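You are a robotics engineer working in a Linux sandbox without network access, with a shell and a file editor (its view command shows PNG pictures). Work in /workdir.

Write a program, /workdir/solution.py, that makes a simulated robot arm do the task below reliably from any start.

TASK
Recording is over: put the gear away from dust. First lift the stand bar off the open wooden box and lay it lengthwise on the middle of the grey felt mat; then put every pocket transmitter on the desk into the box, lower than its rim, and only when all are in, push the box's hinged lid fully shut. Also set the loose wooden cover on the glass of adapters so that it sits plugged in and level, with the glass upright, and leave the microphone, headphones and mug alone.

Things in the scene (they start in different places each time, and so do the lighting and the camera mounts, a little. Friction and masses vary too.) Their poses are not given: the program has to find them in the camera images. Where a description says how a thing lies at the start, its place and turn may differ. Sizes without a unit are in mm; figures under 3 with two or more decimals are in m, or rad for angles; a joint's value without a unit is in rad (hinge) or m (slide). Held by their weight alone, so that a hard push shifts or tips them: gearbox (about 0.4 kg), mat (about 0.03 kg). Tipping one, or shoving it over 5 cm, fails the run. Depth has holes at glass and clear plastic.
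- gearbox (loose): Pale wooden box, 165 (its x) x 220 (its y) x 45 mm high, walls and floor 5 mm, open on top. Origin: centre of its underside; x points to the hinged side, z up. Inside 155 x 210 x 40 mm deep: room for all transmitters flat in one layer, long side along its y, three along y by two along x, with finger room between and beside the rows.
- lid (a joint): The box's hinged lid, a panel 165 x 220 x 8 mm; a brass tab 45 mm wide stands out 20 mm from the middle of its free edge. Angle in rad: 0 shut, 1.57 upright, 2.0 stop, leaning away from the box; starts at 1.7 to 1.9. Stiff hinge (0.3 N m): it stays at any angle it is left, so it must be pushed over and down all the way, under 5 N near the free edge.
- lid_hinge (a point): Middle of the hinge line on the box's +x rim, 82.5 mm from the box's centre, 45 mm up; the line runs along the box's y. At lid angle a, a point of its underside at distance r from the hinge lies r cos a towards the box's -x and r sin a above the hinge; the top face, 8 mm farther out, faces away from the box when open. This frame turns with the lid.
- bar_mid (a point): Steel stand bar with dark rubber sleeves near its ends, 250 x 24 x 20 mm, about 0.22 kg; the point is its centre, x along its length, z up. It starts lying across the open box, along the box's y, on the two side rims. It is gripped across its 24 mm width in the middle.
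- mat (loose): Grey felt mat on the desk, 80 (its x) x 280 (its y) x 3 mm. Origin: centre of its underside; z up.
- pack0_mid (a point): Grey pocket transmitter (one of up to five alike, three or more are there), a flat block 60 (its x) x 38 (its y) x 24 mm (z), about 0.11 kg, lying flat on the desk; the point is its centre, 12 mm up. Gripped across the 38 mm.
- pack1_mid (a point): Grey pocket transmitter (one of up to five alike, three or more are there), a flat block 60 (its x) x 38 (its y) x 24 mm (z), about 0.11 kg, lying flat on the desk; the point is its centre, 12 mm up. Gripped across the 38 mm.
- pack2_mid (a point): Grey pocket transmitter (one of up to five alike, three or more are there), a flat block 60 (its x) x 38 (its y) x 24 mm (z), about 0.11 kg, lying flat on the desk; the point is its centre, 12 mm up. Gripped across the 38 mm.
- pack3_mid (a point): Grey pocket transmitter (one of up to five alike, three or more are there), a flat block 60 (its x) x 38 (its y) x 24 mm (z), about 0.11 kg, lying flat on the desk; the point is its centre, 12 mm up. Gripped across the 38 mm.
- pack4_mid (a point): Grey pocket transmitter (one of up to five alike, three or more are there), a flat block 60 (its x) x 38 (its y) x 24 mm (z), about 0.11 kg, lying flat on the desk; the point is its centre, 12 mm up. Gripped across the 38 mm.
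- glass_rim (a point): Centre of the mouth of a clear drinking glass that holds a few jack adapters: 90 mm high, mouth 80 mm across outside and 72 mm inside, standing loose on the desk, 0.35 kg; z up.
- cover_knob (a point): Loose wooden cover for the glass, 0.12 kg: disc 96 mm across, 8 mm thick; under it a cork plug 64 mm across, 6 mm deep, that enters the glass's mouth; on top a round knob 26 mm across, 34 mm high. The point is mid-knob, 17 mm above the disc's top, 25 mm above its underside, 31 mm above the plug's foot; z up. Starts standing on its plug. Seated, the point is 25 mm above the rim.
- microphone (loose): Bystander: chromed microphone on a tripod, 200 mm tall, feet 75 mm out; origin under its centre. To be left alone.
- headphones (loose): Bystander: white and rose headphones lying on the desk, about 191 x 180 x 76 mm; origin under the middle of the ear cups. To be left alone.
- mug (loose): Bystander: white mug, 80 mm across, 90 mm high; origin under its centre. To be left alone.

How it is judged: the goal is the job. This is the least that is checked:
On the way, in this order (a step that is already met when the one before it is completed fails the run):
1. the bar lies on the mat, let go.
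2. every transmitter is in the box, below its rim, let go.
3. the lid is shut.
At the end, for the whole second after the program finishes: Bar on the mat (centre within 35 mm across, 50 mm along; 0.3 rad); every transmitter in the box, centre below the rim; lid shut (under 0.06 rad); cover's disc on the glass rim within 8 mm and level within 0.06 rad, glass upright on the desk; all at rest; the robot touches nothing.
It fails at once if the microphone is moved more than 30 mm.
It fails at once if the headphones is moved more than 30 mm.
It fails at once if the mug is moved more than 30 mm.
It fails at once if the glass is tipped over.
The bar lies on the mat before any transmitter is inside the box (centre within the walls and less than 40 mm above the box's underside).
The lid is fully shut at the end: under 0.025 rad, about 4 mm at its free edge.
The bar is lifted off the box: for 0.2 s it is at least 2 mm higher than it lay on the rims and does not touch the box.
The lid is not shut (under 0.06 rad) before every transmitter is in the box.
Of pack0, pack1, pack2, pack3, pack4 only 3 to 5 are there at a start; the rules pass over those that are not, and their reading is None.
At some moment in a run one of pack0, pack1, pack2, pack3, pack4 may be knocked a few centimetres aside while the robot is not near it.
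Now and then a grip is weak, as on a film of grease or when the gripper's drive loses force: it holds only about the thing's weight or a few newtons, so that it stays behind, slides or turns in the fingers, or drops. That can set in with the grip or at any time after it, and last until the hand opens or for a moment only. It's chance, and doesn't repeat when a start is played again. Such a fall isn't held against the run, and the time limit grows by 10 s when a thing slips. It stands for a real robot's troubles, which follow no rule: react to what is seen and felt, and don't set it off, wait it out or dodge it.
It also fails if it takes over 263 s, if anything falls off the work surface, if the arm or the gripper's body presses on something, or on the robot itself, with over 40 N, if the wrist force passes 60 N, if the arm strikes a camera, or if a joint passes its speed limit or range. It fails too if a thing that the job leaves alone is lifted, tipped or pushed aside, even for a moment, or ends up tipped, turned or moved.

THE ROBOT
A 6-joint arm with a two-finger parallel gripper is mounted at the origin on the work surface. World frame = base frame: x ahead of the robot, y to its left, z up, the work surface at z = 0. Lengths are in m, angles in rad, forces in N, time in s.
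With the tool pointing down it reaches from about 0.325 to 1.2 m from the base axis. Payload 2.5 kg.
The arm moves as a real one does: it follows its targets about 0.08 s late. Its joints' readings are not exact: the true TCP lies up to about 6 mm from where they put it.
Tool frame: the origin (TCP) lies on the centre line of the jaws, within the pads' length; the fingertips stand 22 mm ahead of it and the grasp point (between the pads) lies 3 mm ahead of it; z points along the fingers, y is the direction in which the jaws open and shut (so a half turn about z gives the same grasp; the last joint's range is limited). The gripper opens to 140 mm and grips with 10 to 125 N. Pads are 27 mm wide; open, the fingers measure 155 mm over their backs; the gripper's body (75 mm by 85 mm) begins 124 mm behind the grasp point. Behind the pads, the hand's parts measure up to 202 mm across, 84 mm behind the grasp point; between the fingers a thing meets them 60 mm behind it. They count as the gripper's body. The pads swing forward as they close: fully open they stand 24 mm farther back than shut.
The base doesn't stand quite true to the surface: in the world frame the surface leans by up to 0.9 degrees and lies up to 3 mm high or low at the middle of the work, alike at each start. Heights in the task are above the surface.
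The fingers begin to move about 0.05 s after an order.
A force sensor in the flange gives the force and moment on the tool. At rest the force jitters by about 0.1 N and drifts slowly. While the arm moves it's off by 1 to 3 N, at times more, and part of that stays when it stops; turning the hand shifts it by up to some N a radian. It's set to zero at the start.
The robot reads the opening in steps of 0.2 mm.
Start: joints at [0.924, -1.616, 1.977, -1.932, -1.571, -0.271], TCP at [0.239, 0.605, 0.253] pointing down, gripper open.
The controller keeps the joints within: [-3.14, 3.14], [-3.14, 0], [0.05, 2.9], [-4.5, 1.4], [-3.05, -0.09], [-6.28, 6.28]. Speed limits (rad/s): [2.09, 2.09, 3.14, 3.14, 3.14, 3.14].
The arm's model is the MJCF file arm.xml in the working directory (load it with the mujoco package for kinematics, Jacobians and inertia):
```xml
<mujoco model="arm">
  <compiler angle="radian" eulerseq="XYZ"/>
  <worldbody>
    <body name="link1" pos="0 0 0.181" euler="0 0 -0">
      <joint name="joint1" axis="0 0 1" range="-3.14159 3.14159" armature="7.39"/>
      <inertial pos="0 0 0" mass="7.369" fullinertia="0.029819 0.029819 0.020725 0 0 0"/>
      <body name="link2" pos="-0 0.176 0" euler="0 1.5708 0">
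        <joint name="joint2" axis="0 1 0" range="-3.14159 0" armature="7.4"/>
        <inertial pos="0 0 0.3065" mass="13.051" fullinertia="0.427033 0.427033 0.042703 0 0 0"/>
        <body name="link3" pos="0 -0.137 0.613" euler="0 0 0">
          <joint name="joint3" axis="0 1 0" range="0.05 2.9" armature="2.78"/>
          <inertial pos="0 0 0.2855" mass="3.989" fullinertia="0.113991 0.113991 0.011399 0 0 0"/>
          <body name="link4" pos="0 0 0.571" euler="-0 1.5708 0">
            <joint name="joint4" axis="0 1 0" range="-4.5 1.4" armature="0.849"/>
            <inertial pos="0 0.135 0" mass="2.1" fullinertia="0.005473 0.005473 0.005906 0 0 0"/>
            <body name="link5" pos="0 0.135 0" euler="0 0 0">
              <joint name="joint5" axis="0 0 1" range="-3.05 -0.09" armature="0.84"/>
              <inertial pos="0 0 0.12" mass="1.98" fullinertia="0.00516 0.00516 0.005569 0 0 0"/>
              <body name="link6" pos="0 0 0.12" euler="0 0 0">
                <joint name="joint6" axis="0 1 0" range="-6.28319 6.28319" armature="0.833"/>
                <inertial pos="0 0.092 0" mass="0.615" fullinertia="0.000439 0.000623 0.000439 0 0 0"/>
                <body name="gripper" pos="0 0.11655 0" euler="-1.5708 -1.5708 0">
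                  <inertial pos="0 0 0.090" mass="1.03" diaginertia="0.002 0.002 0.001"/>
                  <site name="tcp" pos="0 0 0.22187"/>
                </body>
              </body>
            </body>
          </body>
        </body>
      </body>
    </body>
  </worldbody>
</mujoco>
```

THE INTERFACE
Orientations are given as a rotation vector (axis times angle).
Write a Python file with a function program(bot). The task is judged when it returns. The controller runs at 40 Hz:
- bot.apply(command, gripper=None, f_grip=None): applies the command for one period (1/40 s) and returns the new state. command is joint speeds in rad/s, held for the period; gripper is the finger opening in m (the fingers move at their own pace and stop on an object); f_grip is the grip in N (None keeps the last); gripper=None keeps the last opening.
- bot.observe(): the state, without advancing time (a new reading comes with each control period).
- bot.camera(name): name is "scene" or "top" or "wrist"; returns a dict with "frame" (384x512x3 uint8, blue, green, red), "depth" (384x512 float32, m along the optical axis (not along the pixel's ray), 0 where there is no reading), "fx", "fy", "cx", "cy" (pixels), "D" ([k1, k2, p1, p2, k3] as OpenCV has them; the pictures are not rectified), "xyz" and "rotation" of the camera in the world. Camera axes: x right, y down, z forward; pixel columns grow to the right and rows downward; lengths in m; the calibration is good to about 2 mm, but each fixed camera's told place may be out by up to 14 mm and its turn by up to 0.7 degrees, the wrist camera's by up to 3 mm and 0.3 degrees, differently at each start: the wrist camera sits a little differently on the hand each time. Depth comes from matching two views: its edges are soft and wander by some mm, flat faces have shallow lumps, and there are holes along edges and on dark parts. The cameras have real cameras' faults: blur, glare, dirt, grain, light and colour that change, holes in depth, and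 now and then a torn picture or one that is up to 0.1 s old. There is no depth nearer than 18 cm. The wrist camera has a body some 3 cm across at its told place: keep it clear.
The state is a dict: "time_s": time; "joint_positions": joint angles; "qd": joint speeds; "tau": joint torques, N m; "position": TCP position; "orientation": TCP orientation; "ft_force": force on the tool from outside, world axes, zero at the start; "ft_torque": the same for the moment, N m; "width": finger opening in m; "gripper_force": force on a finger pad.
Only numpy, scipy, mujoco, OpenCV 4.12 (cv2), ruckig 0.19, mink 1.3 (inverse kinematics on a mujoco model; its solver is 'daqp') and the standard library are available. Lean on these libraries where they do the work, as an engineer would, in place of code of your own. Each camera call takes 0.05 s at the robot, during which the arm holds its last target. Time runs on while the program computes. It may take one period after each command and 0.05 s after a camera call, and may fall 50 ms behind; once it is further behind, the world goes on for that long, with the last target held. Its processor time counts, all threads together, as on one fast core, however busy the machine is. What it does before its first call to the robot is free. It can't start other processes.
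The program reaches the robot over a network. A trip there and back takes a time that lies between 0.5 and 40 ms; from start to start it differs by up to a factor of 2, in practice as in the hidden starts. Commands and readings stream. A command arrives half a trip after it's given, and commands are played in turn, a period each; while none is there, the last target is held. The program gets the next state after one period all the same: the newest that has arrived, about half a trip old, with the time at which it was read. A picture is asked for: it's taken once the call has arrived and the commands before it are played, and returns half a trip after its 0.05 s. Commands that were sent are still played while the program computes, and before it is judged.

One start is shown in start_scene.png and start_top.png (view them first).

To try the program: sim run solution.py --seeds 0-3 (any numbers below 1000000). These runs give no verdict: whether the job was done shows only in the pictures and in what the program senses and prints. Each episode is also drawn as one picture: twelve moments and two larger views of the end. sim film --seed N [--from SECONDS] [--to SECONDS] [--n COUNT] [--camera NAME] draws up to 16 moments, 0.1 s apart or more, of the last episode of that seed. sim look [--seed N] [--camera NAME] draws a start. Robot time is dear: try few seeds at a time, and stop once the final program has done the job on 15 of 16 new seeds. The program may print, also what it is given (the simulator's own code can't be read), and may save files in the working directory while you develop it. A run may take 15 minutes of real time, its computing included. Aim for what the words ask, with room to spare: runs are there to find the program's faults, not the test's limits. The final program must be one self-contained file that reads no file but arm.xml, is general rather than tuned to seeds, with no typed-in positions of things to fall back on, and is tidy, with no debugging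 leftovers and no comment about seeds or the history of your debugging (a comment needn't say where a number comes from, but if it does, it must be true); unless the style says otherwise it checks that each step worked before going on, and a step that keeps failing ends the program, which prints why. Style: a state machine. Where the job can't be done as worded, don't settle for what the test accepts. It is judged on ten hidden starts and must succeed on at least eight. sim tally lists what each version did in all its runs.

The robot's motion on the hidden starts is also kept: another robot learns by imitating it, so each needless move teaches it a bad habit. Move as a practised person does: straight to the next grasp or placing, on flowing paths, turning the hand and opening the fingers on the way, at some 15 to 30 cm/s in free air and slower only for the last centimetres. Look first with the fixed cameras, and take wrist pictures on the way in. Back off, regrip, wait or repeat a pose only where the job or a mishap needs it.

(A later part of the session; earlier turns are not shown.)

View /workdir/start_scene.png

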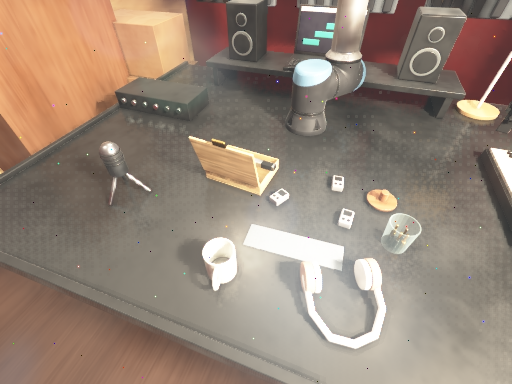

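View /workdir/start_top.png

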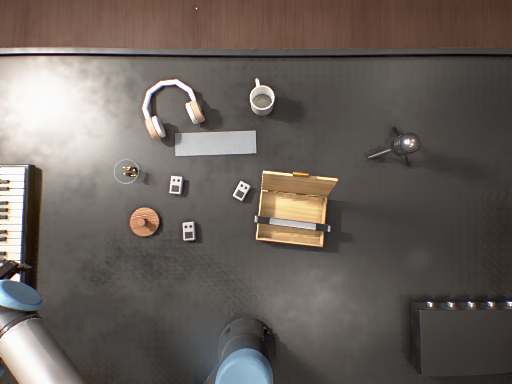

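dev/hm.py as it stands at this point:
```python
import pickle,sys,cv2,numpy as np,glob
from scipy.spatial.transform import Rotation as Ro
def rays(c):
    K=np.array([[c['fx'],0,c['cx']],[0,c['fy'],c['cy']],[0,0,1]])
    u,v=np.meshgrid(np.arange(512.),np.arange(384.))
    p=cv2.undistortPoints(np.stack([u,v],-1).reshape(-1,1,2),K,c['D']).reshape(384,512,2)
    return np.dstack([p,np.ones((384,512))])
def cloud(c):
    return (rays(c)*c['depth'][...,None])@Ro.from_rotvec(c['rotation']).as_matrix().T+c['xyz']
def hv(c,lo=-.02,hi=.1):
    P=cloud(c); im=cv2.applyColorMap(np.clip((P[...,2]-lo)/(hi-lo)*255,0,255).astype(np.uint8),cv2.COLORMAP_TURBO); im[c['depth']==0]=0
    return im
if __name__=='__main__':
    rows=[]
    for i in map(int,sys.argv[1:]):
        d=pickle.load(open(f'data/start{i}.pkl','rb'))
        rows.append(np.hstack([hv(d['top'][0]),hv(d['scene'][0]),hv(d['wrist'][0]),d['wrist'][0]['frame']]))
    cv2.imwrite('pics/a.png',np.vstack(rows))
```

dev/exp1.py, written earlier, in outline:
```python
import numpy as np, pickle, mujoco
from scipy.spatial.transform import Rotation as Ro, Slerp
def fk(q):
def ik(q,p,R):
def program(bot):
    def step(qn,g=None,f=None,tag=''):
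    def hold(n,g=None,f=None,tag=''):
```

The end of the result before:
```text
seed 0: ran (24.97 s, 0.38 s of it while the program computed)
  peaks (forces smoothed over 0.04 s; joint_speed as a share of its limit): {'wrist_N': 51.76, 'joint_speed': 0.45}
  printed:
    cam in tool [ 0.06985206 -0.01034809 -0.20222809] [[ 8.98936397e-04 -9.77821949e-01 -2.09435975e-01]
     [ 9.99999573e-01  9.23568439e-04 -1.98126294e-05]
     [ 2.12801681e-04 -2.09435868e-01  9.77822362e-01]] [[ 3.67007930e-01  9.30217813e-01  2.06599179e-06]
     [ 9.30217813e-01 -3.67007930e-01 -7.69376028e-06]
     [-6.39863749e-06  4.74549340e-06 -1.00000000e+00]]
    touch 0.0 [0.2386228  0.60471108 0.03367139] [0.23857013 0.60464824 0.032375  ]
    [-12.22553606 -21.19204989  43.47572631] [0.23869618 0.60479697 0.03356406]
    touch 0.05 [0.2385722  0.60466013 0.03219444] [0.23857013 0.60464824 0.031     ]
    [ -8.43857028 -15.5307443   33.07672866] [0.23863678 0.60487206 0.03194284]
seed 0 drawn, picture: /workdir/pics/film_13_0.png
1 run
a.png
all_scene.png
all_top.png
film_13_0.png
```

```bash
cd /workdir; cat > dev/a1.py <<'E'
import sys; sys.path.insert(0,'dev')
from hm import *; from exp1 import fk
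np.set_printoptions(precision=4,suppress=True,linewidth=160)
o=pickle.load(open('data/exp1.pkl','rb'))
L=o['log']
print([round(s['width']*1e3) for t,q,s in L[:60]])
print([round(s['gripper_force'],1) for t,q,s in L[:60]])
T=[(q,s) for t,q,s in L if t=='touch']
for q,s in T[30:66]: print(round(s['time_s'],3),fk(q)[0][2].round(4),s['position'][2].round(4),s['ft_force'])
print('drift',L[-1][1]-L[-1][2]['joint_positions'])
def plane(c):
    P=cloud(c)[c['depth']>0]; P=P[(abs(P[:,2])<.03)&(np.hypot(P[:,0]-.24,P[:,1]-.6)<.2)]
    k=np.ones(len(P),bool); A=np.c_[P[:,0]-.24,P[:,1]-.6,np.ones(len(P))]
    for i in range(5):
        w=np.linalg.lstsq(A[k],P[k,2])[0]; r=A@w-P[:,2]; k=abs(r)<3*np.median(abs(r))
    return w,np.std(r[k])
for c,q,s,s2 in o['mov']: print(round(s['time_s'],3),round(s2['time_s'],3),'cmd',fk(q)[0][2].round(4),s['position'][2].round(4),s2['position'][2].round(4),(c['xyz'][2]-.20223).round(4),plane(c))
print(plane(o['still0']),plane(o['still0.05']))
ims=[];w=[]
for s,c,cw in o['hand']:
    R=Ro.from_rotvec(s['orientation']).as_matrix()
    P=(cloud(c)-s['position'])@R
    k=(c['depth']>0)&(abs(P[...,0])<.06)
    im=np.zeros((300,260,3),np.uint8); Q=P[k]; u=(Q[:,1]*1e3+130).astype(int); v=(Q[:,2]*1e3+250).astype(int); ok=(u>=0)&(u<260)&(v>=0)&(v<300)
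    im[v[ok],u[ok]]=cv2.applyColorMap(np.clip((Q[ok,0]+.06)/.12*255,0,255).astype(np.uint8),cv2.COLORMAP_TURBO)[:,0]
    # colour picture on the tool's x=0 plane
    yy,zz=np.meshgrid(np.arange(-130,130)/1e3,np.arange(-250,50)/1e3); W=np.stack([0*yy,yy,zz],-1)@R.T+s['position']; C=(W-c['xyz'])@Ro.from_rotvec(c['rotation']).as_matrix()
    col=cv2.remap(c['frame'],(C[...,0]/C[...,2]*c['fx']+c['cx']).astype('f4'),(C[...,1]/C[...,2]*c['fy']+c['cy']).astype('f4'),1)
    ims.append(np.vstack([im,col,cv2.resize(cw['frame'],(260,195))]))
    print(s['width'],[(z,(lambda y:(round(y.max()-y.min())//2,round(y.max()+y.min())//2) if len(y) else None)(Q[abs(Q[:,2]*1e3-z)<2,1]*1e3)) for z in (15,0,-20,-35,-45,-55,-65,-80,-95,-110,-130,-150)])
cv2.imwrite('pics/a.png',np.hstack(ims))
E
python dev/a1.py
```

View /workdir/pics/a.png

```text
[140, 140, 138, 132, 126, 120, 114, 107, 101, 95, 89, 82, 76, 70, 64, 57, 51, 45, 38, 32, 26, 20, 13, 7, 2, 0, 0, 0, 0, 0, 0, 0, 0, 0, 0, 0, 0, 0, 0, 0, 0, 0, 0, 0, 0, 0, 0, 0, 0, 0, 0, 0, 0, 0, 0, 0, 0, 0, 0, 0]
[0.0, 0.0, 0.0, 0.0, 0.0, 0.0, 0.0, 0.0, 0.0, 0.0, 0.0, 0.0, 0.0, 0.0, 0.0, 0.0, 0.0, 0.0, 0.0, 0.0, 0.0, 0.0, 0.0, 0.0, 0.0, 0.0, 0.0, 0.0, 0.0, 0.0, 0.0, 0.0, 0.0, 0.0, 0.0, 0.0, 0.0, 0.0, 0.0, 0.0, 0.0, 0.0, 0.0, 0.0, 0.0, 0.0, 0.0, 0.0, 0.0, 0.0, 0.0, 0.0, 0.0, 0.0, 0.0, 0.0, 0.0, 0.0, 0.0, 0.0]
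6.8 0.0384 0.0396 [-0.6678  0.3524  0.0872]
6.825 0.038 0.0392 [-0.1253  0.3353 -0.0436]
6.85 0.0376 0.0388 [0.0089 0.2506 0.0226]
6.875 0.0373 0.0384 [-0.4558  0.332   0.005 ]
6.9 0.0369 0.0381 [-0.6631  0.1203  0.7781]
6.925 0.0365 0.0377 [-0.5232  0.7248  0.1368]
6.95 0.0361 0.0373 [-0.5747  0.3055  0.4817]
6.975 0.0358 0.0369 [-0.4332  0.3889  0.2475]
7.0 0.0354 0.0366 [-0.5112  0.5602 -0.064 ]
7.025 0.035 0.0362 [-0.2066 -0.0694 -0.4051]
7.05 0.0346 0.0358 [-0.3115 -0.2587  0.1351]
7.075 0.0343 0.0354 [-0.3344  0.2028  0.1134]
7.1 0.0339 0.0351 [-0.4217  0.604   0.1415]
7.125 0.0335 0.0347 [-0.5784  0.2148  0.4148]
7.15 0.0331 0.0343 [-0.4587  0.2787  0.2561]
7.175 0.0328 0.0339 [-0.5256  0.4753  0.778 ]
7.2 0.0324 0.0337 [-6.1624 -9.8822 24.2028]
7.225 0.0324 0.0336 [-10.8563 -17.6202  39.9652]
7.25 0.0324 0.0335 [-13.1559 -21.3938  46.6609]
7.275 0.0324 0.0335 [-13.3483 -22.1114  47.6047]
7.3 0.0324 0.0335 [-13.2271 -22.0598  46.9015]
7.325 0.0324 0.0335 [-12.8105 -21.7136  45.9675]
7.35 0.0324 0.0335 [-12.586  -21.1714  45.2692]
7.375 0.0324 0.0336 [-12.1462 -21.2683  44.3389]
7.4 0.0324 0.0336 [-12.4604 -21.2783  44.1027]
7.425 0.0324 0.0336 [-12.4991 -21.0342  43.4303]
7.45 0.0324 0.0336 [-12.147  -21.1188  43.7358]
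7.475 0.0324 0.0336 [-12.2221 -20.9297  43.3066]
7.5 0.0324 0.0336 [-12.2255 -21.192   43.4757]
8.817 0.0396 0.04 [-0.3821  0.2971 -0.3478]
8.842 0.0393 0.04 [-0.0673  0.1915  0.3121]
8.867 0.0389 0.0398 [-0.1988  0.2801  0.0131]
8.892 0.0385 0.0396 [-0.2854  0.2075  0.1688]
8.917 0.0381 0.0393 [-0.321   0.0345  0.1615]
8.942 0.0378 0.039 [-0.3403 -0.122  -0.0756]
8.967 0.0374 0.0386 [-0.5979 -0.4321  0.2593]
drift [-0. -0.  0.  0.  0. -0.]
1.708 1.775 cmd 0.2528 0.2531 0.2529 0.2531 (array([-0.0074,  0.0149,  0.0135]), np.float64(0.000804444665999248))
1.925 1.992 cmd 0.2503 0.2519 0.2508 0.2518 (array([-0.0074,  0.0152,  0.0135]), np.float64(0.0008071035224294745))
2.142 2.2 cmd 0.2443 0.2479 0.2456 0.2488 (array([-0.0073,  0.0149,  0.0135]), np.float64(0.000817899360246168))
2.35 2.417 cmd 0.2343 0.24 0.2359 0.242 (array([-0.0071,  0.0151,  0.0134]), np.float64(0.0007980587398182255))
2.567 2.633 cmd 0.2201 0.228 0.2222 0.2273 (array([-0.0072,  0.0151,  0.0134]), np.float64(0.0007791931750959643))
2.783 2.85 cmd 0.2022 0.212 0.2048 0.2111 (array([-0.0076,  0.0154,  0.0134]), np.float64(0.0007532949308176641))
3.0 3.058 cmd 0.1816 0.1926 0.1854 0.1916 (array([-0.0075,  0.0155,  0.0133]), np.float64(0.0007392819490484133))
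3.208 3.275 cmd 0.1592 0.171 0.1624 0.1699 (array([-0.0075,  0.0153,  0.0132]), np.float64(0.0007071063537030455))
3.425 3.492 cmd 0.1364 0.1483 0.1397 0.1471 (array([-0.0077,  0.0154,  0.0131]), np.float64(0.0006934351143804392))
3.642 3.7 cmd 0.1145 0.1257 0.1184 0.1291 (array([-0.0076,  0.0152,  0.0131]), np.float64(0.0006724599896704924))
3.85 3.917 cmd 0.0947 0.1048 0.0973 0.1038 (array([-0.0073,  0.0152,  0.0132]), np.float64(0.0006547752891532052))
4.067 4.133 cmd 0.078 0.0864 0.0801 0.0855 (array([-0.0075,  0.0152,  0.0132]), np.float64(0.0006351505261058627))
4.283 4.342 cmd 0.0651 0.0714 0.0672 0.0708 (array([-0.0076,  0.0154,  0.0131]), np.float64(0.0006195690419955854))
4.492 4.558 cmd 0.0565 0.0606 0.0575 0.0601 (array([-0.0074,  0.0153,  0.0131]), np.float64(0.0006146402739073236))
4.708 4.775 cmd 0.0517 0.0538 0.0522 0.0536 (array([-0.0075,  0.0151,  0.0131]), np.float64(0.0006167142465621047))
4.925 4.992 cmd 0.0501 0.0507 0.0502 0.0506 (array([-0.0074,  0.0152,  0.0131]), np.float64(0.0006097910264706519))
(array([-0.0075,  0.0151,  0.0131]), np.float64(0.000611511317928193)) (array([-0.0075,  0.0152,  0.0131]), np.float64(0.0006065478586809694))
0.0 [(15, (6, 2)), (0, (7, 1)), (-20, (11, 0)), (-35, (12, -1)), (-45, (12, -1)), (-55, (25, 0)), (-65, (30, -2)), (-80, (37, 0)), (-95, (39, -1)), (-110, (44, -3)), (-130, (51, -4)), (-150, (61, 2))]
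0.024024 [(15, (17, 1)), (0, (18, 0)), (-20, (23, 0)), (-35, (24, -1)), (-45, (25, 1)), (-55, (33, -2)), (-65, (44, 1)), (-80, (45, 0)), (-95, (49, 0)), (-110, (50, -2)), (-130, (55, -1)), (-150, (63, -1))]
0.039984 [(15, (26, 4)), (0, (26, -1)), (-20, (30, -1)), (-35, (33, 0)), (-45, (34, 2)), (-55, (39, -2)), (-65, (54, 3)), (-80, (54, 0)), (-95, (57, 2)), (-110, (57, 1)), (-130, (60, 1)), (-150, (64, -1))]
0.050064 [(15, (33, 1)), (0, (32, 2)), (-20, (35, 2)), (-35, (39, 1)), (-45, (39, 1)), (-55, (43, -3)), (-65, (57, 1)), (-80, (56, 0)), (-95, (60, 2)), (-110, (60, 1)), (-130, (61, 2)), (-150, (66, -1))]
0.059975999999999995 [(15, (37, 3)), (0, (36, 0)), (-20, (39, -2)), (-35, (41, -1)), (-45, (42, 0)), (-55, (48, 2)), (-65, (63, 2)), (-80, (61, -1)), (-95, (66, 4)), (-110, (61, -1)), (-130, (63, 2)), (-150, (66, -1))]
0.079968 [(15, (45, 0)), (0, (45, -1)), (-20, (46, -1)), (-35, (53, 0)), (-45, (53, 0)), (-55, (56, 2)), (-65, (67, -4)), (-80, (70, 1)), (-95, (67, 1)), (-110, (66, -1)), (-130, (67, 2)), (-150, (66, -2))]
0.13994399999999999 [(15, None), (0, None), (-20, (76, 0)), (-35, (80, 3)), (-45, (86, 3)), (-55, (82, 0)), (-65, (82, -1)), (-80, (96, -2)), (-95, (105, 8)), (-110, (90, 1)), (-130, (80, 0)), (-150, (69, -2))]
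```

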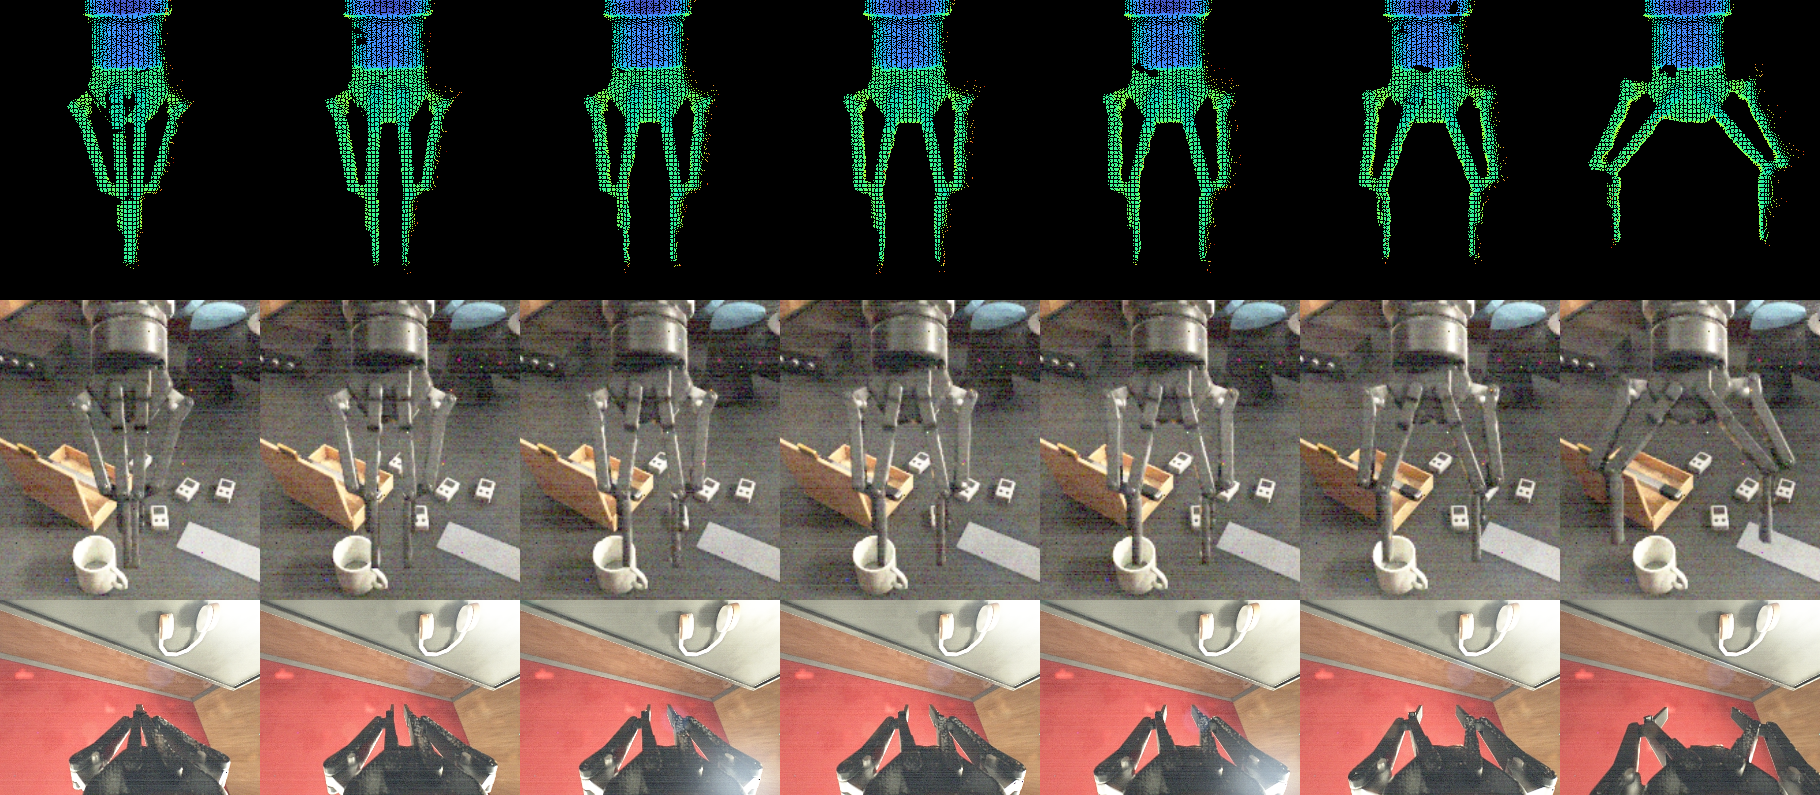

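```bash
cd /workdir; cat > dev/p1_head.py <<'E'
"""Put the recording gear away: bar onto the mat, transmitters into the box,
lid shut, cover onto the glass.

The fixed cameras say roughly where things are, the wrist camera refines that
on the way in, and the wrist's force sensor ends each setting-down.  A place is
(x, y, h): a spot on the desk and a height above it.  The hand's yaw is the
direction of its x axis, which is the side the wrist camera sits on.
"""
from collections import Counter
from dataclasses import dataclass, replace

import cv2
import mink
import mujoco
import numpy as np
import ruckig
from scipy.optimize import least_squares
from scipy.spatial.transform import Rotation

# Things (m).
BOX_X, BOX_Y, BOX_H, WALL = 0.165, 0.220, 0.045, 0.005
LID_T, TAB = 0.008, 0.020
BAR = (0.250, 0.024, 0.020)
MAT = (0.280, 0.080, 0.003)
PACK = (0.060, 0.038, 0.024)
GLASS_R, GLASS_H = 0.040, 0.090
DISC_R, DISC_T, PLUG_H, KNOB_R, KNOB_H = 0.048, 0.008, 0.006, 0.013, 0.034

# The hand.
TIP = 0.022                      # fingertips ahead of the TCP
DT = 1 / 40


# ---------------------------------------------------------------- geometry

def heading(yaw):
    return np.array([np.cos(yaw), np.sin(yaw)])


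def turned(xy, yaw):
    c, s = np.cos(yaw), np.sin(yaw)
    return np.asarray(xy) @ np.array([[c, s], [-s, c]])


def nearest_turn(yaw, to, period=np.pi):
    return to + (yaw - to + period / 2) % period - period / 2


def block_distance(points, centre, half):
    """Signed distance from points to an axis-aligned rectangle or cuboid."""
    d = np.abs(points - centre) - half
    return np.linalg.norm(np.maximum(d, 0), axis=-1) + np.minimum(d.max(-1), 0)


@dataclass
class Thing:
    """Something found: its middle, its long side's direction, its top's height, its size."""
    xy: np.ndarray
    yaw: float = 0.0
    top: float = 0.0
    size: tuple = ()
    score: float = 0.0

    def local(self, points):
        return turned(points[..., :2] - self.xy, -self.yaw)

    def distance(self, points):
        return block_distance(self.local(points), 0, np.array(self.size[:2]) / 2)

    def outline(self):
        """Points round the edge of its top face."""
        t = np.linspace(-0.5, 0.5, int(self.size[0] / 0.008) + 2)
        edge = np.vstack([np.c_[t, 0 * t + s] for s in (-0.5, 0.5)])
        xy = self.xy + turned(np.vstack([edge, edge[:, ::-1]]) * self.size[:2], self.yaw)
        return np.c_[xy, np.full(len(xy), self.top)]


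@dataclass
class Box:
    xy: np.ndarray
    yaw: float
    lid: float

    def local(self, points):
        return np.concatenate([turned(points[..., :2] - self.xy, -self.yaw), points[..., 2:]], -1)

    def spot(self, x, y):
        return self.xy + turned(np.stack([x, y], -1), self.yaw)

    def inside(self, points, margin=0.0):
        """Distance within the walls' inner faces exceeds the margin."""
        half = np.array([BOX_X, BOX_Y]) / 2 - WALL
        return block_distance(self.local(points)[..., :2], 0, half) < -margin

    def distance(self, points):
        """Distance from points to the walls or the lid."""
        p = self.local(points)
        ring = np.abs(block_distance(p[:, :2], 0, np.array([BOX_X - WALL, BOX_Y - WALL]) / 2))
        ring, over = ring - WALL / 2, p[:, 2] - BOX_H
        walls = np.hypot(np.maximum(ring, 0), np.maximum(over, 0)) + np.minimum(np.maximum(ring, over), 0)
        on_lid = np.c_[turned(np.c_[BOX_X / 2 - p[:, 0], over], -self.lid), p[:, 1]]
        half = np.array([BOX_X, LID_T, BOX_Y]) / 2
        return np.minimum(walls, block_distance(on_lid, half * [1, 1, 0], half))

    def outline(self):
        """Points along the rim and over the lid."""
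        rim = Thing(self.xy, self.yaw, BOX_H, (BOX_X - WALL, BOX_Y - WALL)).outline()
        r, y = (a.ravel() for a in np.meshgrid(np.linspace(0, BOX_X + TAB, 10),
                                               np.linspace(-BOX_Y / 2, BOX_Y / 2, 15)))
        lid = np.c_[self.spot(BOX_X / 2 - r * np.cos(self.lid), y), BOX_H + r * np.sin(self.lid)]
        return np.vstack([rim, lid])


class Desk:
    """The desk's plane as one picture shows it."""

    def __init__(self, points):
        points = points[np.abs(points[:, 2]) < 0.05]
        basis = np.c_[points[:, :2], np.ones(len(points))]
        keep = np.abs(points[:, 2] - np.median(points[:, 2])) < 0.015
        for _ in range(5):
            self.plane = np.linalg.lstsq(basis[keep], points[keep, 2], rcond=None)[0]
            error = np.abs(basis @ self.plane - points[:, 2])
            keep = error <= 3 * np.median(error)

    def place(self, points):
        h = points[..., 2] - points[..., :2] @ self.plane[:2] - self.plane[2]
        return np.concatenate([points[..., :2] + h[..., None] * self.plane[:2], h[..., None]], -1)

    def world(self, xy, h):
        z = xy @ self.plane[:2] + self.plane[2] + h
        return np.concatenate([xy - h * self.plane[:2], z[..., None]], -1)


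def in_reach(points):
    r = np.hypot(points[..., 0], points[..., 1])
    return (points[..., 0] > 0.15) & (r > 0.25) & (r < 1.0)


# ---------------------------------------------------------------- pictures

class Camera:
    def __init__(self, bot, name):
        self.bot, self.name = bot, name
        self.shift = np.zeros(2)     # correction to the told place
        self.rays = None

    def shoot(self):
        picture = self.bot.camera(self.name)
        if self.rays is None:
            rows, cols = picture["depth"].shape
            pixels = np.dstack(np.meshgrid(np.arange(cols), np.arange(rows))).astype(np.float32)
            matrix = np.array([[picture["fx"], 0, picture["cx"]], [0, picture["fy"], picture["cy"]], [0, 0, 1]])
            flat = cv2.undistortPoints(pixels.reshape(-1, 1, 2), matrix, np.asarray(picture["D"]))
            self.rays = np.dstack([flat.reshape(rows, cols, 2), np.ones((rows, cols), np.float32)])
        return picture

    def view(self):
        return View(self.shoot(), self)


class View:
    """One picture, with the place of each pixel; its height is NaN where unknown."""

    def __init__(self, picture, camera):
        self.picture, self.rays = picture, camera.rays
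        self.origin = picture["xyz"] + np.r_[camera.shift, 0]
        self.rotation = Rotation.from_rotvec(picture["rotation"]).as_matrix()
        self.holes = picture["depth"] == 0
        self.cloud = self.rays * picture["depth"][..., None]
        world = cv2.transform(self.cloud, np.c_[self.rotation, self.origin])
        sparse = world[::6, ::6][~self.holes[::6, ::6]]
        near = np.linalg.norm(sparse - self.origin, axis=1) < 1.7 * self.origin[2]
        self.desk = Desk(sparse[in_reach(sparse) & near].astype(float))
        offset = self.desk.place(np.zeros(3))
        self.places = cv2.transform(world, np.c_[(self.desk.place(np.eye(3)) - offset).T, offset])
        self.height = np.where(self.holes, np.float32("nan"), self.places[..., 2])

    def points(self, low, high, step=1):
        height = self.height[::step, ::step]
        points = self.places[::step, ::step][(height > low) & (height < high)]
        return points[in_reach(points)].astype(float)

    def sample(self, image, xy, h):
        """What the image shows at these spots of the level plane at height h."""
        p = (self.desk.world(xy, h) - self.origin) @ self.rotation
        u, v = p[..., 0] / p[..., 2], p[..., 1] / p[..., 2]
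        r2, pic = u * u + v * v, self.picture
        gain = 1 + r2 * (pic["D"][0] + r2 * pic["D"][1])
        gain[(r2 > np.max(np.sum(self.rays[::383, ::511, :2] ** 2, -1))) | (p[..., 2] <= 0)] = 1e3
        return cv2.remap(image, np.float32(u * gain * pic["fx"] + pic["cx"]),
                         np.float32(v * gain * pic["fy"] + pic["cy"]),
                         cv2.INTER_NEAREST, borderValue=float("nan"))

    def level(self, grid, h, below, above):
        """+1 where a surface is seen at height h, -1 where sight passes through, else 0."""
        seen = self.sample(self.height, grid.xy, h)
        return np.float32((seen > h - below) & (seen < h + above)) - (seen <= h - below)


class Grid:
    """A raster over part of the desk, on which outlines are matched to evidence."""

    def __init__(self, centre, half, cell):
        self.cell = cell
        x, y = (np.arange(-int(a / cell), int(a / cell) + 1) * cell for a in np.broadcast_to(half, 2))
        self.xy = np.dstack(np.meshgrid(x, y, indexing="ij")) + centre

    def stencil(self, size, yaw, border, depth=np.inf):
        """Mean inside an outline less the mean round it; a size of one number is a disc's width."""
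        xy = Grid(0, np.linalg.norm(size[:2]) / 2 + border, self.cell).xy
        if len(size) == 1:
            d = np.linalg.norm(xy, axis=-1) - size[0] / 2
        else:
            d = block_distance(turned(xy, -yaw), 0, np.array(size[:2]) / 2)
        soft = np.clip(-d / self.cell, -1, 1)
        inner, outer = np.maximum(soft, 0) * (d > -depth), np.maximum(-soft, 0) * (d < border)
        return np.float32(inner / inner.sum() - outer / outer.sum()) / 2

    def match(self, evidence, size, border, yaws=(0.0,), depth=np.inf):
        """For each cell the best score (1 is perfect) of the outline and its yaw."""
        scores = np.array([cv2.filter2D(evidence, -1, self.stencil(size, yaw, border, depth),
                                        borderType=cv2.BORDER_CONSTANT) for yaw in yaws])
        return scores.max(0), np.asarray(yaws)[scores.argmax(0)]

    def best(self, score, yaw, top, size):
        i = np.unravel_index(score.argmax(), score.shape)
        return Thing(self.xy[i].copy(), yaw[i], top, size, float(score[i]))

    def peaks(self, score, yaw, top, size, least):
        found, score = [], score.copy()
        while (thing := self.best(score, yaw, top, size)).score > least:
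            found.append(thing)
            score[thing.distance(self.xy) < size[1] / 3] = 0
        return found


def half_turn(count):
    return np.arange(count) * np.pi / count


def fit_box(points, guess, scale):
    """Fit walls and lid to the points near them; also give how many points agree."""
    points = points[np.linalg.norm(points[:, :2] - guess.xy, axis=1) < 0.24]
    points = points[guess.distance(points) < 0.04]
    if len(points) < 100:
        return guess, 0
    sparse = points[::len(points) // 600 + 1]
    start = x = np.r_[guess.xy, guess.yaw, guess.lid]

    def residuals(x):
        return np.r_[Box(x[:2], *x[2:]).distance(sparse), (x - start) * [0.1, 0.1, 0.02, 0.05]]

    for f_scale in (3 * scale, scale):
        x = least_squares(residuals, x, loss="cauchy", f_scale=f_scale, x_scale=[1, 1, 8, 8],
                          max_nfev=12, ftol=1e-3).x
    box = Box(x[:2], *x[2:])
    return box, int(np.sum(np.abs(box.distance(points)) < 1.5 * scale))


def find_box(view):
    """Find the box by its raised lid, the one tall, thin thing of that width."""
    tall = view.points(0.11, 0.20)
    cells = np.int32((tall[:, :2] + 1) / 0.008)
    mask = np.zeros((251, 251), np.uint8)
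    mask[tuple(cells.T)] = 1
    labels = cv2.connectedComponents(cv2.dilate(mask, np.ones((2, 2), np.uint8)))[1][tuple(cells.T)]
    points, fits = view.points(0.016, 0.22), []
    for label in np.flatnonzero(np.bincount(labels) > 60):
        xy = tall[labels == label, :2]
        spread, axes = np.linalg.eigh(np.cov(xy.T))
        if 0.7 < np.sqrt(12 * spread[1]) / BOX_Y < 1.4:
            for out in (axes[:, 0], -axes[:, 0]):
                guess = Box(xy.mean(0) - out * (BOX_X / 2 + 0.025), np.arctan2(out[1], out[0]), 1.8)
                fits.append(fit_box(points, guess, 0.005))
    fits = [fit for fit in fits if 1.6 < fit[0].lid < 2.05]
    return max(fits, key=lambda fit: fit[1])[0] if fits else None


WORK_AREA = Grid([0.55, 0.0], [0.40, 0.70], 0.004)


def find_packs(views):
    evidence = np.mean([view.level(WORK_AREA, PACK[2], 0.012, 0.020) for view in views], 0)
    return WORK_AREA.peaks(*WORK_AREA.match(evidence, PACK, 0.012, half_turn(12)), PACK[2], PACK, 0.3)


def find_cover(views):
    grid, top = WORK_AREA, PLUG_H + DISC_T
    disc = np.mean([view.level(grid, top, 0.007, 0.045) for view in views], 0)
    knob = np.mean([view.level(grid, top + KNOB_H, 0.022, 0.015) for view in views], 0)
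    score, yaw = grid.match(disc, (2 * DISC_R,), 0.016)
    score = (score + grid.match(knob, (2 * KNOB_R,), 0.030)[0]) / 2
    return grid.best(score, yaw, top, (2 * DISC_R,) * 2)


def glass_mask(view):
    """The depth image's large holes, with the adapters' gaps in them filled."""
    mask = cv2.morphologyEx(np.uint8(view.holes), cv2.MORPH_OPEN, np.ones((2, 2), np.uint8))
    return cv2.morphologyEx(mask, cv2.MORPH_CLOSE, cv2.getStructuringElement(cv2.MORPH_ELLIPSE, (11, 11)))


def find_glass(views):
    """The glass is where every view has a depth hole from the desk up to its rim's height."""
    grid, hulls = WORK_AREA, []
    for view in views:
        mask = np.float32(glass_mask(view))
        hulls.append(np.min([np.nan_to_num(view.sample(mask, grid.xy, h)) for h in (0.015, 0.05, 0.08)], 0))
    score, yaw = grid.match(2 * np.mean(hulls, 0) - 1, (1.8 * GLASS_R,), 0.020)
    return grid.best(score, yaw, GLASS_H, (2 * GLASS_R,) * 2)


def find_mat(views):
    """The mat is a flat strip, lighter than the desk round it."""
    grid, contrast, flat = WORK_AREA, [], []
    for view in views:
        grey = cv2.GaussianBlur(view.picture["frame"].min(2), (3, 3), 0).astype(np.float32)
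        light = np.uint8(np.nan_to_num(view.sample(grey, grid.xy, MAT[2])))
        contrast.append(np.tanh((np.float32(light) - cv2.medianBlur(light, 61)) / 25))
        flat.append(~(view.sample(view.height, grid.xy, MAT[2]) > 0.015))
    evidence = np.mean(np.where(flat, contrast, 0), 0).astype(np.float32)
    rough = grid.best(*grid.match(evidence, MAT, 0.016, half_turn(30)), MAT[2], MAT)
    yaws = rough.yaw + np.linspace(-0.06, 0.06, 7)
    return grid.best(*grid.match(2 * evidence, MAT, 0.012, yaws, depth=0.012), MAT[2], MAT)
E
cat > dev/t1.py <<'E'
import sys,pickle,time; sys.path.insert(0,'dev')
from p1_head import *
np.set_printoptions(precision=3,suppress=True,linewidth=160)
class B:
    def __init__(s,d): s.d=d
    def camera(s,n): return s.d[n][0]
ims=[]
for i in range(12):
    b=B(pickle.load(open(f'data/start{i}.pkl','rb')))
    cams=[Camera(b,n) for n in('top','scene')]; [c.shoot() for c in cams]
    t0=time.process_time(); vs=[c.view() for c in cams]; t1=time.process_time()
    bx=[find_box(v) for v in vs]; t2=time.process_time()
    cams[1].shift=bx[0].xy-bx[1].xy; vs[1]=cams[1].view(); t2=time.process_time()
    ps=find_packs(vs); t3=time.process_time(); cv=find_cover(vs); gl=find_glass(vs); t4=time.process_time(); mat=find_mat(vs); t5=time.process_time()
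    print(i,[np.r_[x.xy,x.yaw,x.lid] for x in bx],np.array([p.score for p in ps]),'cov %.2f glass %.2f mat %.2f'%(cv.score,gl.score,mat.score),np.diff([t0,t1,t2,t3,t4,t5]))
    g=Grid([.55,0],[.4,.6],.002); im=np.dstack([np.nan_to_num(vs[0].sample(vs[0].picture['frame'][...,k].astype('f4'),g.xy,.02)) for k in range(3)]).astype('u1')
    for o,c in [(p,(0,0,255)) for p in ps if p.score>.45]+[(p,(255,0,255)) for p in ps if p.score<=.45]+[(cv,(0,255,0)),(gl,(255,0,0)),(mat,(0,160,255)),(bx[0],(255,0,0))]:
        for q in o.outline(): cv2.circle(im,tuple(int(round(a)) for a in ((q[:2]-g.xy[0,0])/.002)[::-1]),1,c,-1)
    ims.append(im[::-1,::-1])
cv2.imwrite('pics/a.png',np.vstack([np.hstack(ims[i:i+3]) for i in range(0,12,3)]))
E
python dev/t1.py
```

View /workdir/pics/a.png

```text
0 [array([ 0.495, -0.089,  0.171,  1.844]), array([ 0.513, -0.106,  0.183,  1.869])] [0.848 0.832 0.818 0.453 0.408 0.408 0.365 0.364 0.363 0.337 0.335 0.334 0.331 0.331 0.329 0.328 0.321 0.317 0.307 0.3  ] cov 0.86 glass 0.82 mat 1.27 [0.074 0.138 0.301 0.072 0.567]
1 [array([ 0.582, -0.179, -0.2  ,  1.774]), array([ 0.574, -0.183, -0.2  ,  1.778])] [0.876 0.873 0.85  0.845 0.456 0.438 0.427 0.427 0.411 0.404 0.397 0.391 0.386 0.364 0.35  0.347 0.315 0.311 0.309 0.307 0.303] cov 0.88 glass 0.80 mat 1.17 [0.007 0.058 0.267 0.073 0.562]
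2 [array([ 0.557, -0.201,  0.031,  1.89 ]), array([ 0.567, -0.191,  0.041,  1.894])] [0.877 0.852 0.845 0.501 0.473 0.392 0.379 0.376 0.375 0.362 0.357 0.355 0.342 0.34  0.325 0.316 0.309 0.307] cov 0.87 glass 0.60 mat 0.98 [0.007 0.063 0.262 0.074 0.524]
3 [array([ 0.485, -0.163, -0.074,  1.845]), array([ 0.499, -0.172, -0.078,  1.836])] [0.873 0.871 0.808 0.509 0.434 0.399 0.378 0.37  0.369 0.361 0.347 0.341 0.334 0.312 0.309 0.305] cov 0.80 glass 0.77 mat 0.67 [0.008 0.055 0.252 0.079 0.557]
4 [array([ 0.567, -0.235, -0.143,  1.712]), array([ 0.55 , -0.229, -0.187,  1.743])] [0.873 0.86  0.857 0.843 0.448 0.446 0.433 0.43  0.427 0.427 0.414 0.411 0.406 0.394 0.391 0.384 0.37  0.347 0.336 0.322 0.321 0.315] cov 0.75 glass 0.78 mat 1.17 [0.007 0.065 0.272 0.072 0.569]
5 [array([ 0.579, -0.209, -0.158,  1.773]), array([ 0.594, -0.211, -0.16 ,  1.773])] [0.879 0.87  0.787 0.769 0.51  0.434 0.425 0.417 0.413 0.382 0.379 0.377 0.373 0.35  0.35  0.343 0.333 0.323 0.31  0.307] cov 0.87 glass 0.78 mat 0.93 [0.013 0.126 0.418 0.109 0.701]
6 [array([ 0.536, -0.285, -0.043,  1.818]), array([ 0.555, -0.274, -0.067,  1.842])] [0.871 0.852 0.846 0.836 0.822 0.515 0.446 0.419 0.411 0.391 0.386 0.384 0.382 0.376 0.366 0.361 0.36  0.353 0.351 0.343 0.334 0.333 0.304] cov 0.81 glass 0.80 mat 1.17 [0.009 0.059 0.274 0.071 0.489]
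7 [array([ 0.608, -0.192, -0.095,  1.708]), array([ 0.603, -0.186, -0.116,  1.734])] [0.837 0.801 0.79  0.77  0.487 0.432 0.418 0.385 0.376 0.374 0.368 0.36  0.351 0.345 0.337 0.335 0.332 0.322 0.321 0.312] cov 0.78 glass 0.71 mat 1.08 [0.008 0.081 0.331 0.072 0.548]
8 [array([ 0.431, -0.292,  0.094,  1.759]), array([ 0.446, -0.288,  0.116,  1.775])] [0.904 0.858 0.847 0.523 0.498 0.42  0.409 0.407 0.387 0.385 0.379 0.359 0.351 0.326 0.325 0.323 0.319 0.311 0.308] cov 0.87 glass 0.80 mat 0.99 [0.008 0.051 0.259 0.073 0.663]
9 [array([ 0.558, -0.235,  0.093,  1.816]), array([ 0.539, -0.238,  0.112,  1.848])] [0.856 0.849 0.84  0.794 0.544 0.397 0.393 0.391 0.381 0.358 0.323 0.319 0.316 0.316 0.314 0.313 0.312 0.303] cov 0.87 glass 0.80 mat 0.95 [0.012 0.125 0.381 0.121 0.81 ]
10 [array([ 0.566, -0.258, -0.151,  1.854]), array([ 0.574, -0.249, -0.154,  1.871])] [0.892 0.863 0.831 0.819 0.492 0.468 0.406 0.405 0.385 0.385 0.384 0.383 0.38  0.35  0.349 0.314 0.309] cov 0.85 glass 0.78 mat 1.06 [0.008 0.074 0.25  0.075 0.511]
11 [array([ 0.363, -0.35 , -0.178,  1.756]), array([ 0.378, -0.363, -0.181,  1.741])] [0.838 0.811 0.78  0.48  0.463 0.398 0.378 0.362 0.359 0.354 0.352 0.335 0.332 0.325 0.317 0.314 0.313 0.307] cov 0.68 glass 0.50 mat 1.12 [0.007 0.058 0.251 0.072 0.494]
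```

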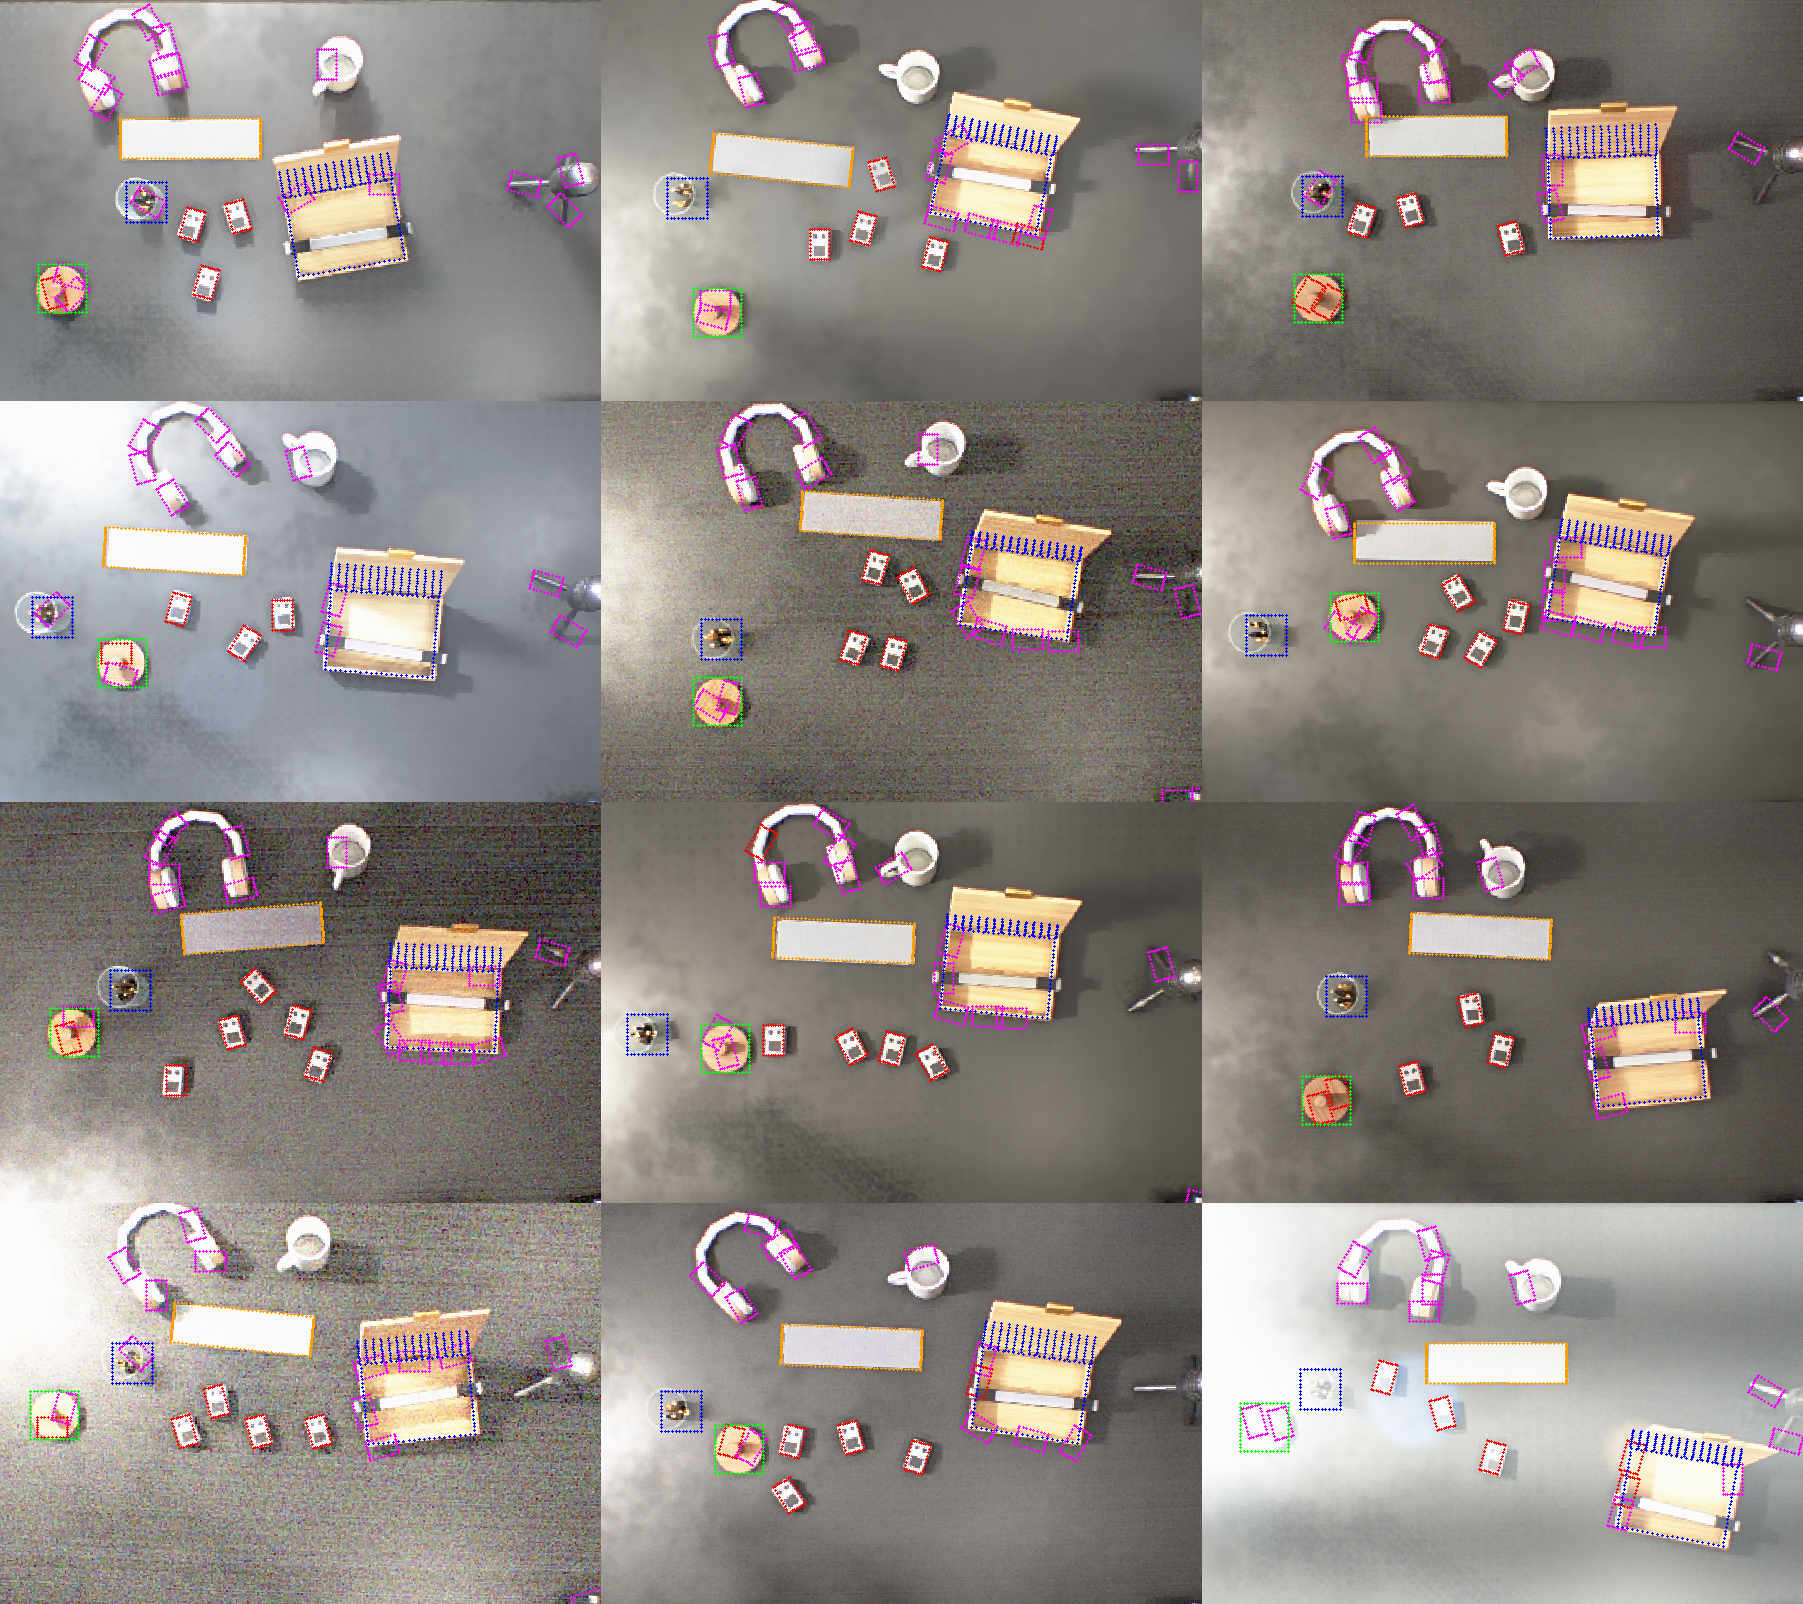

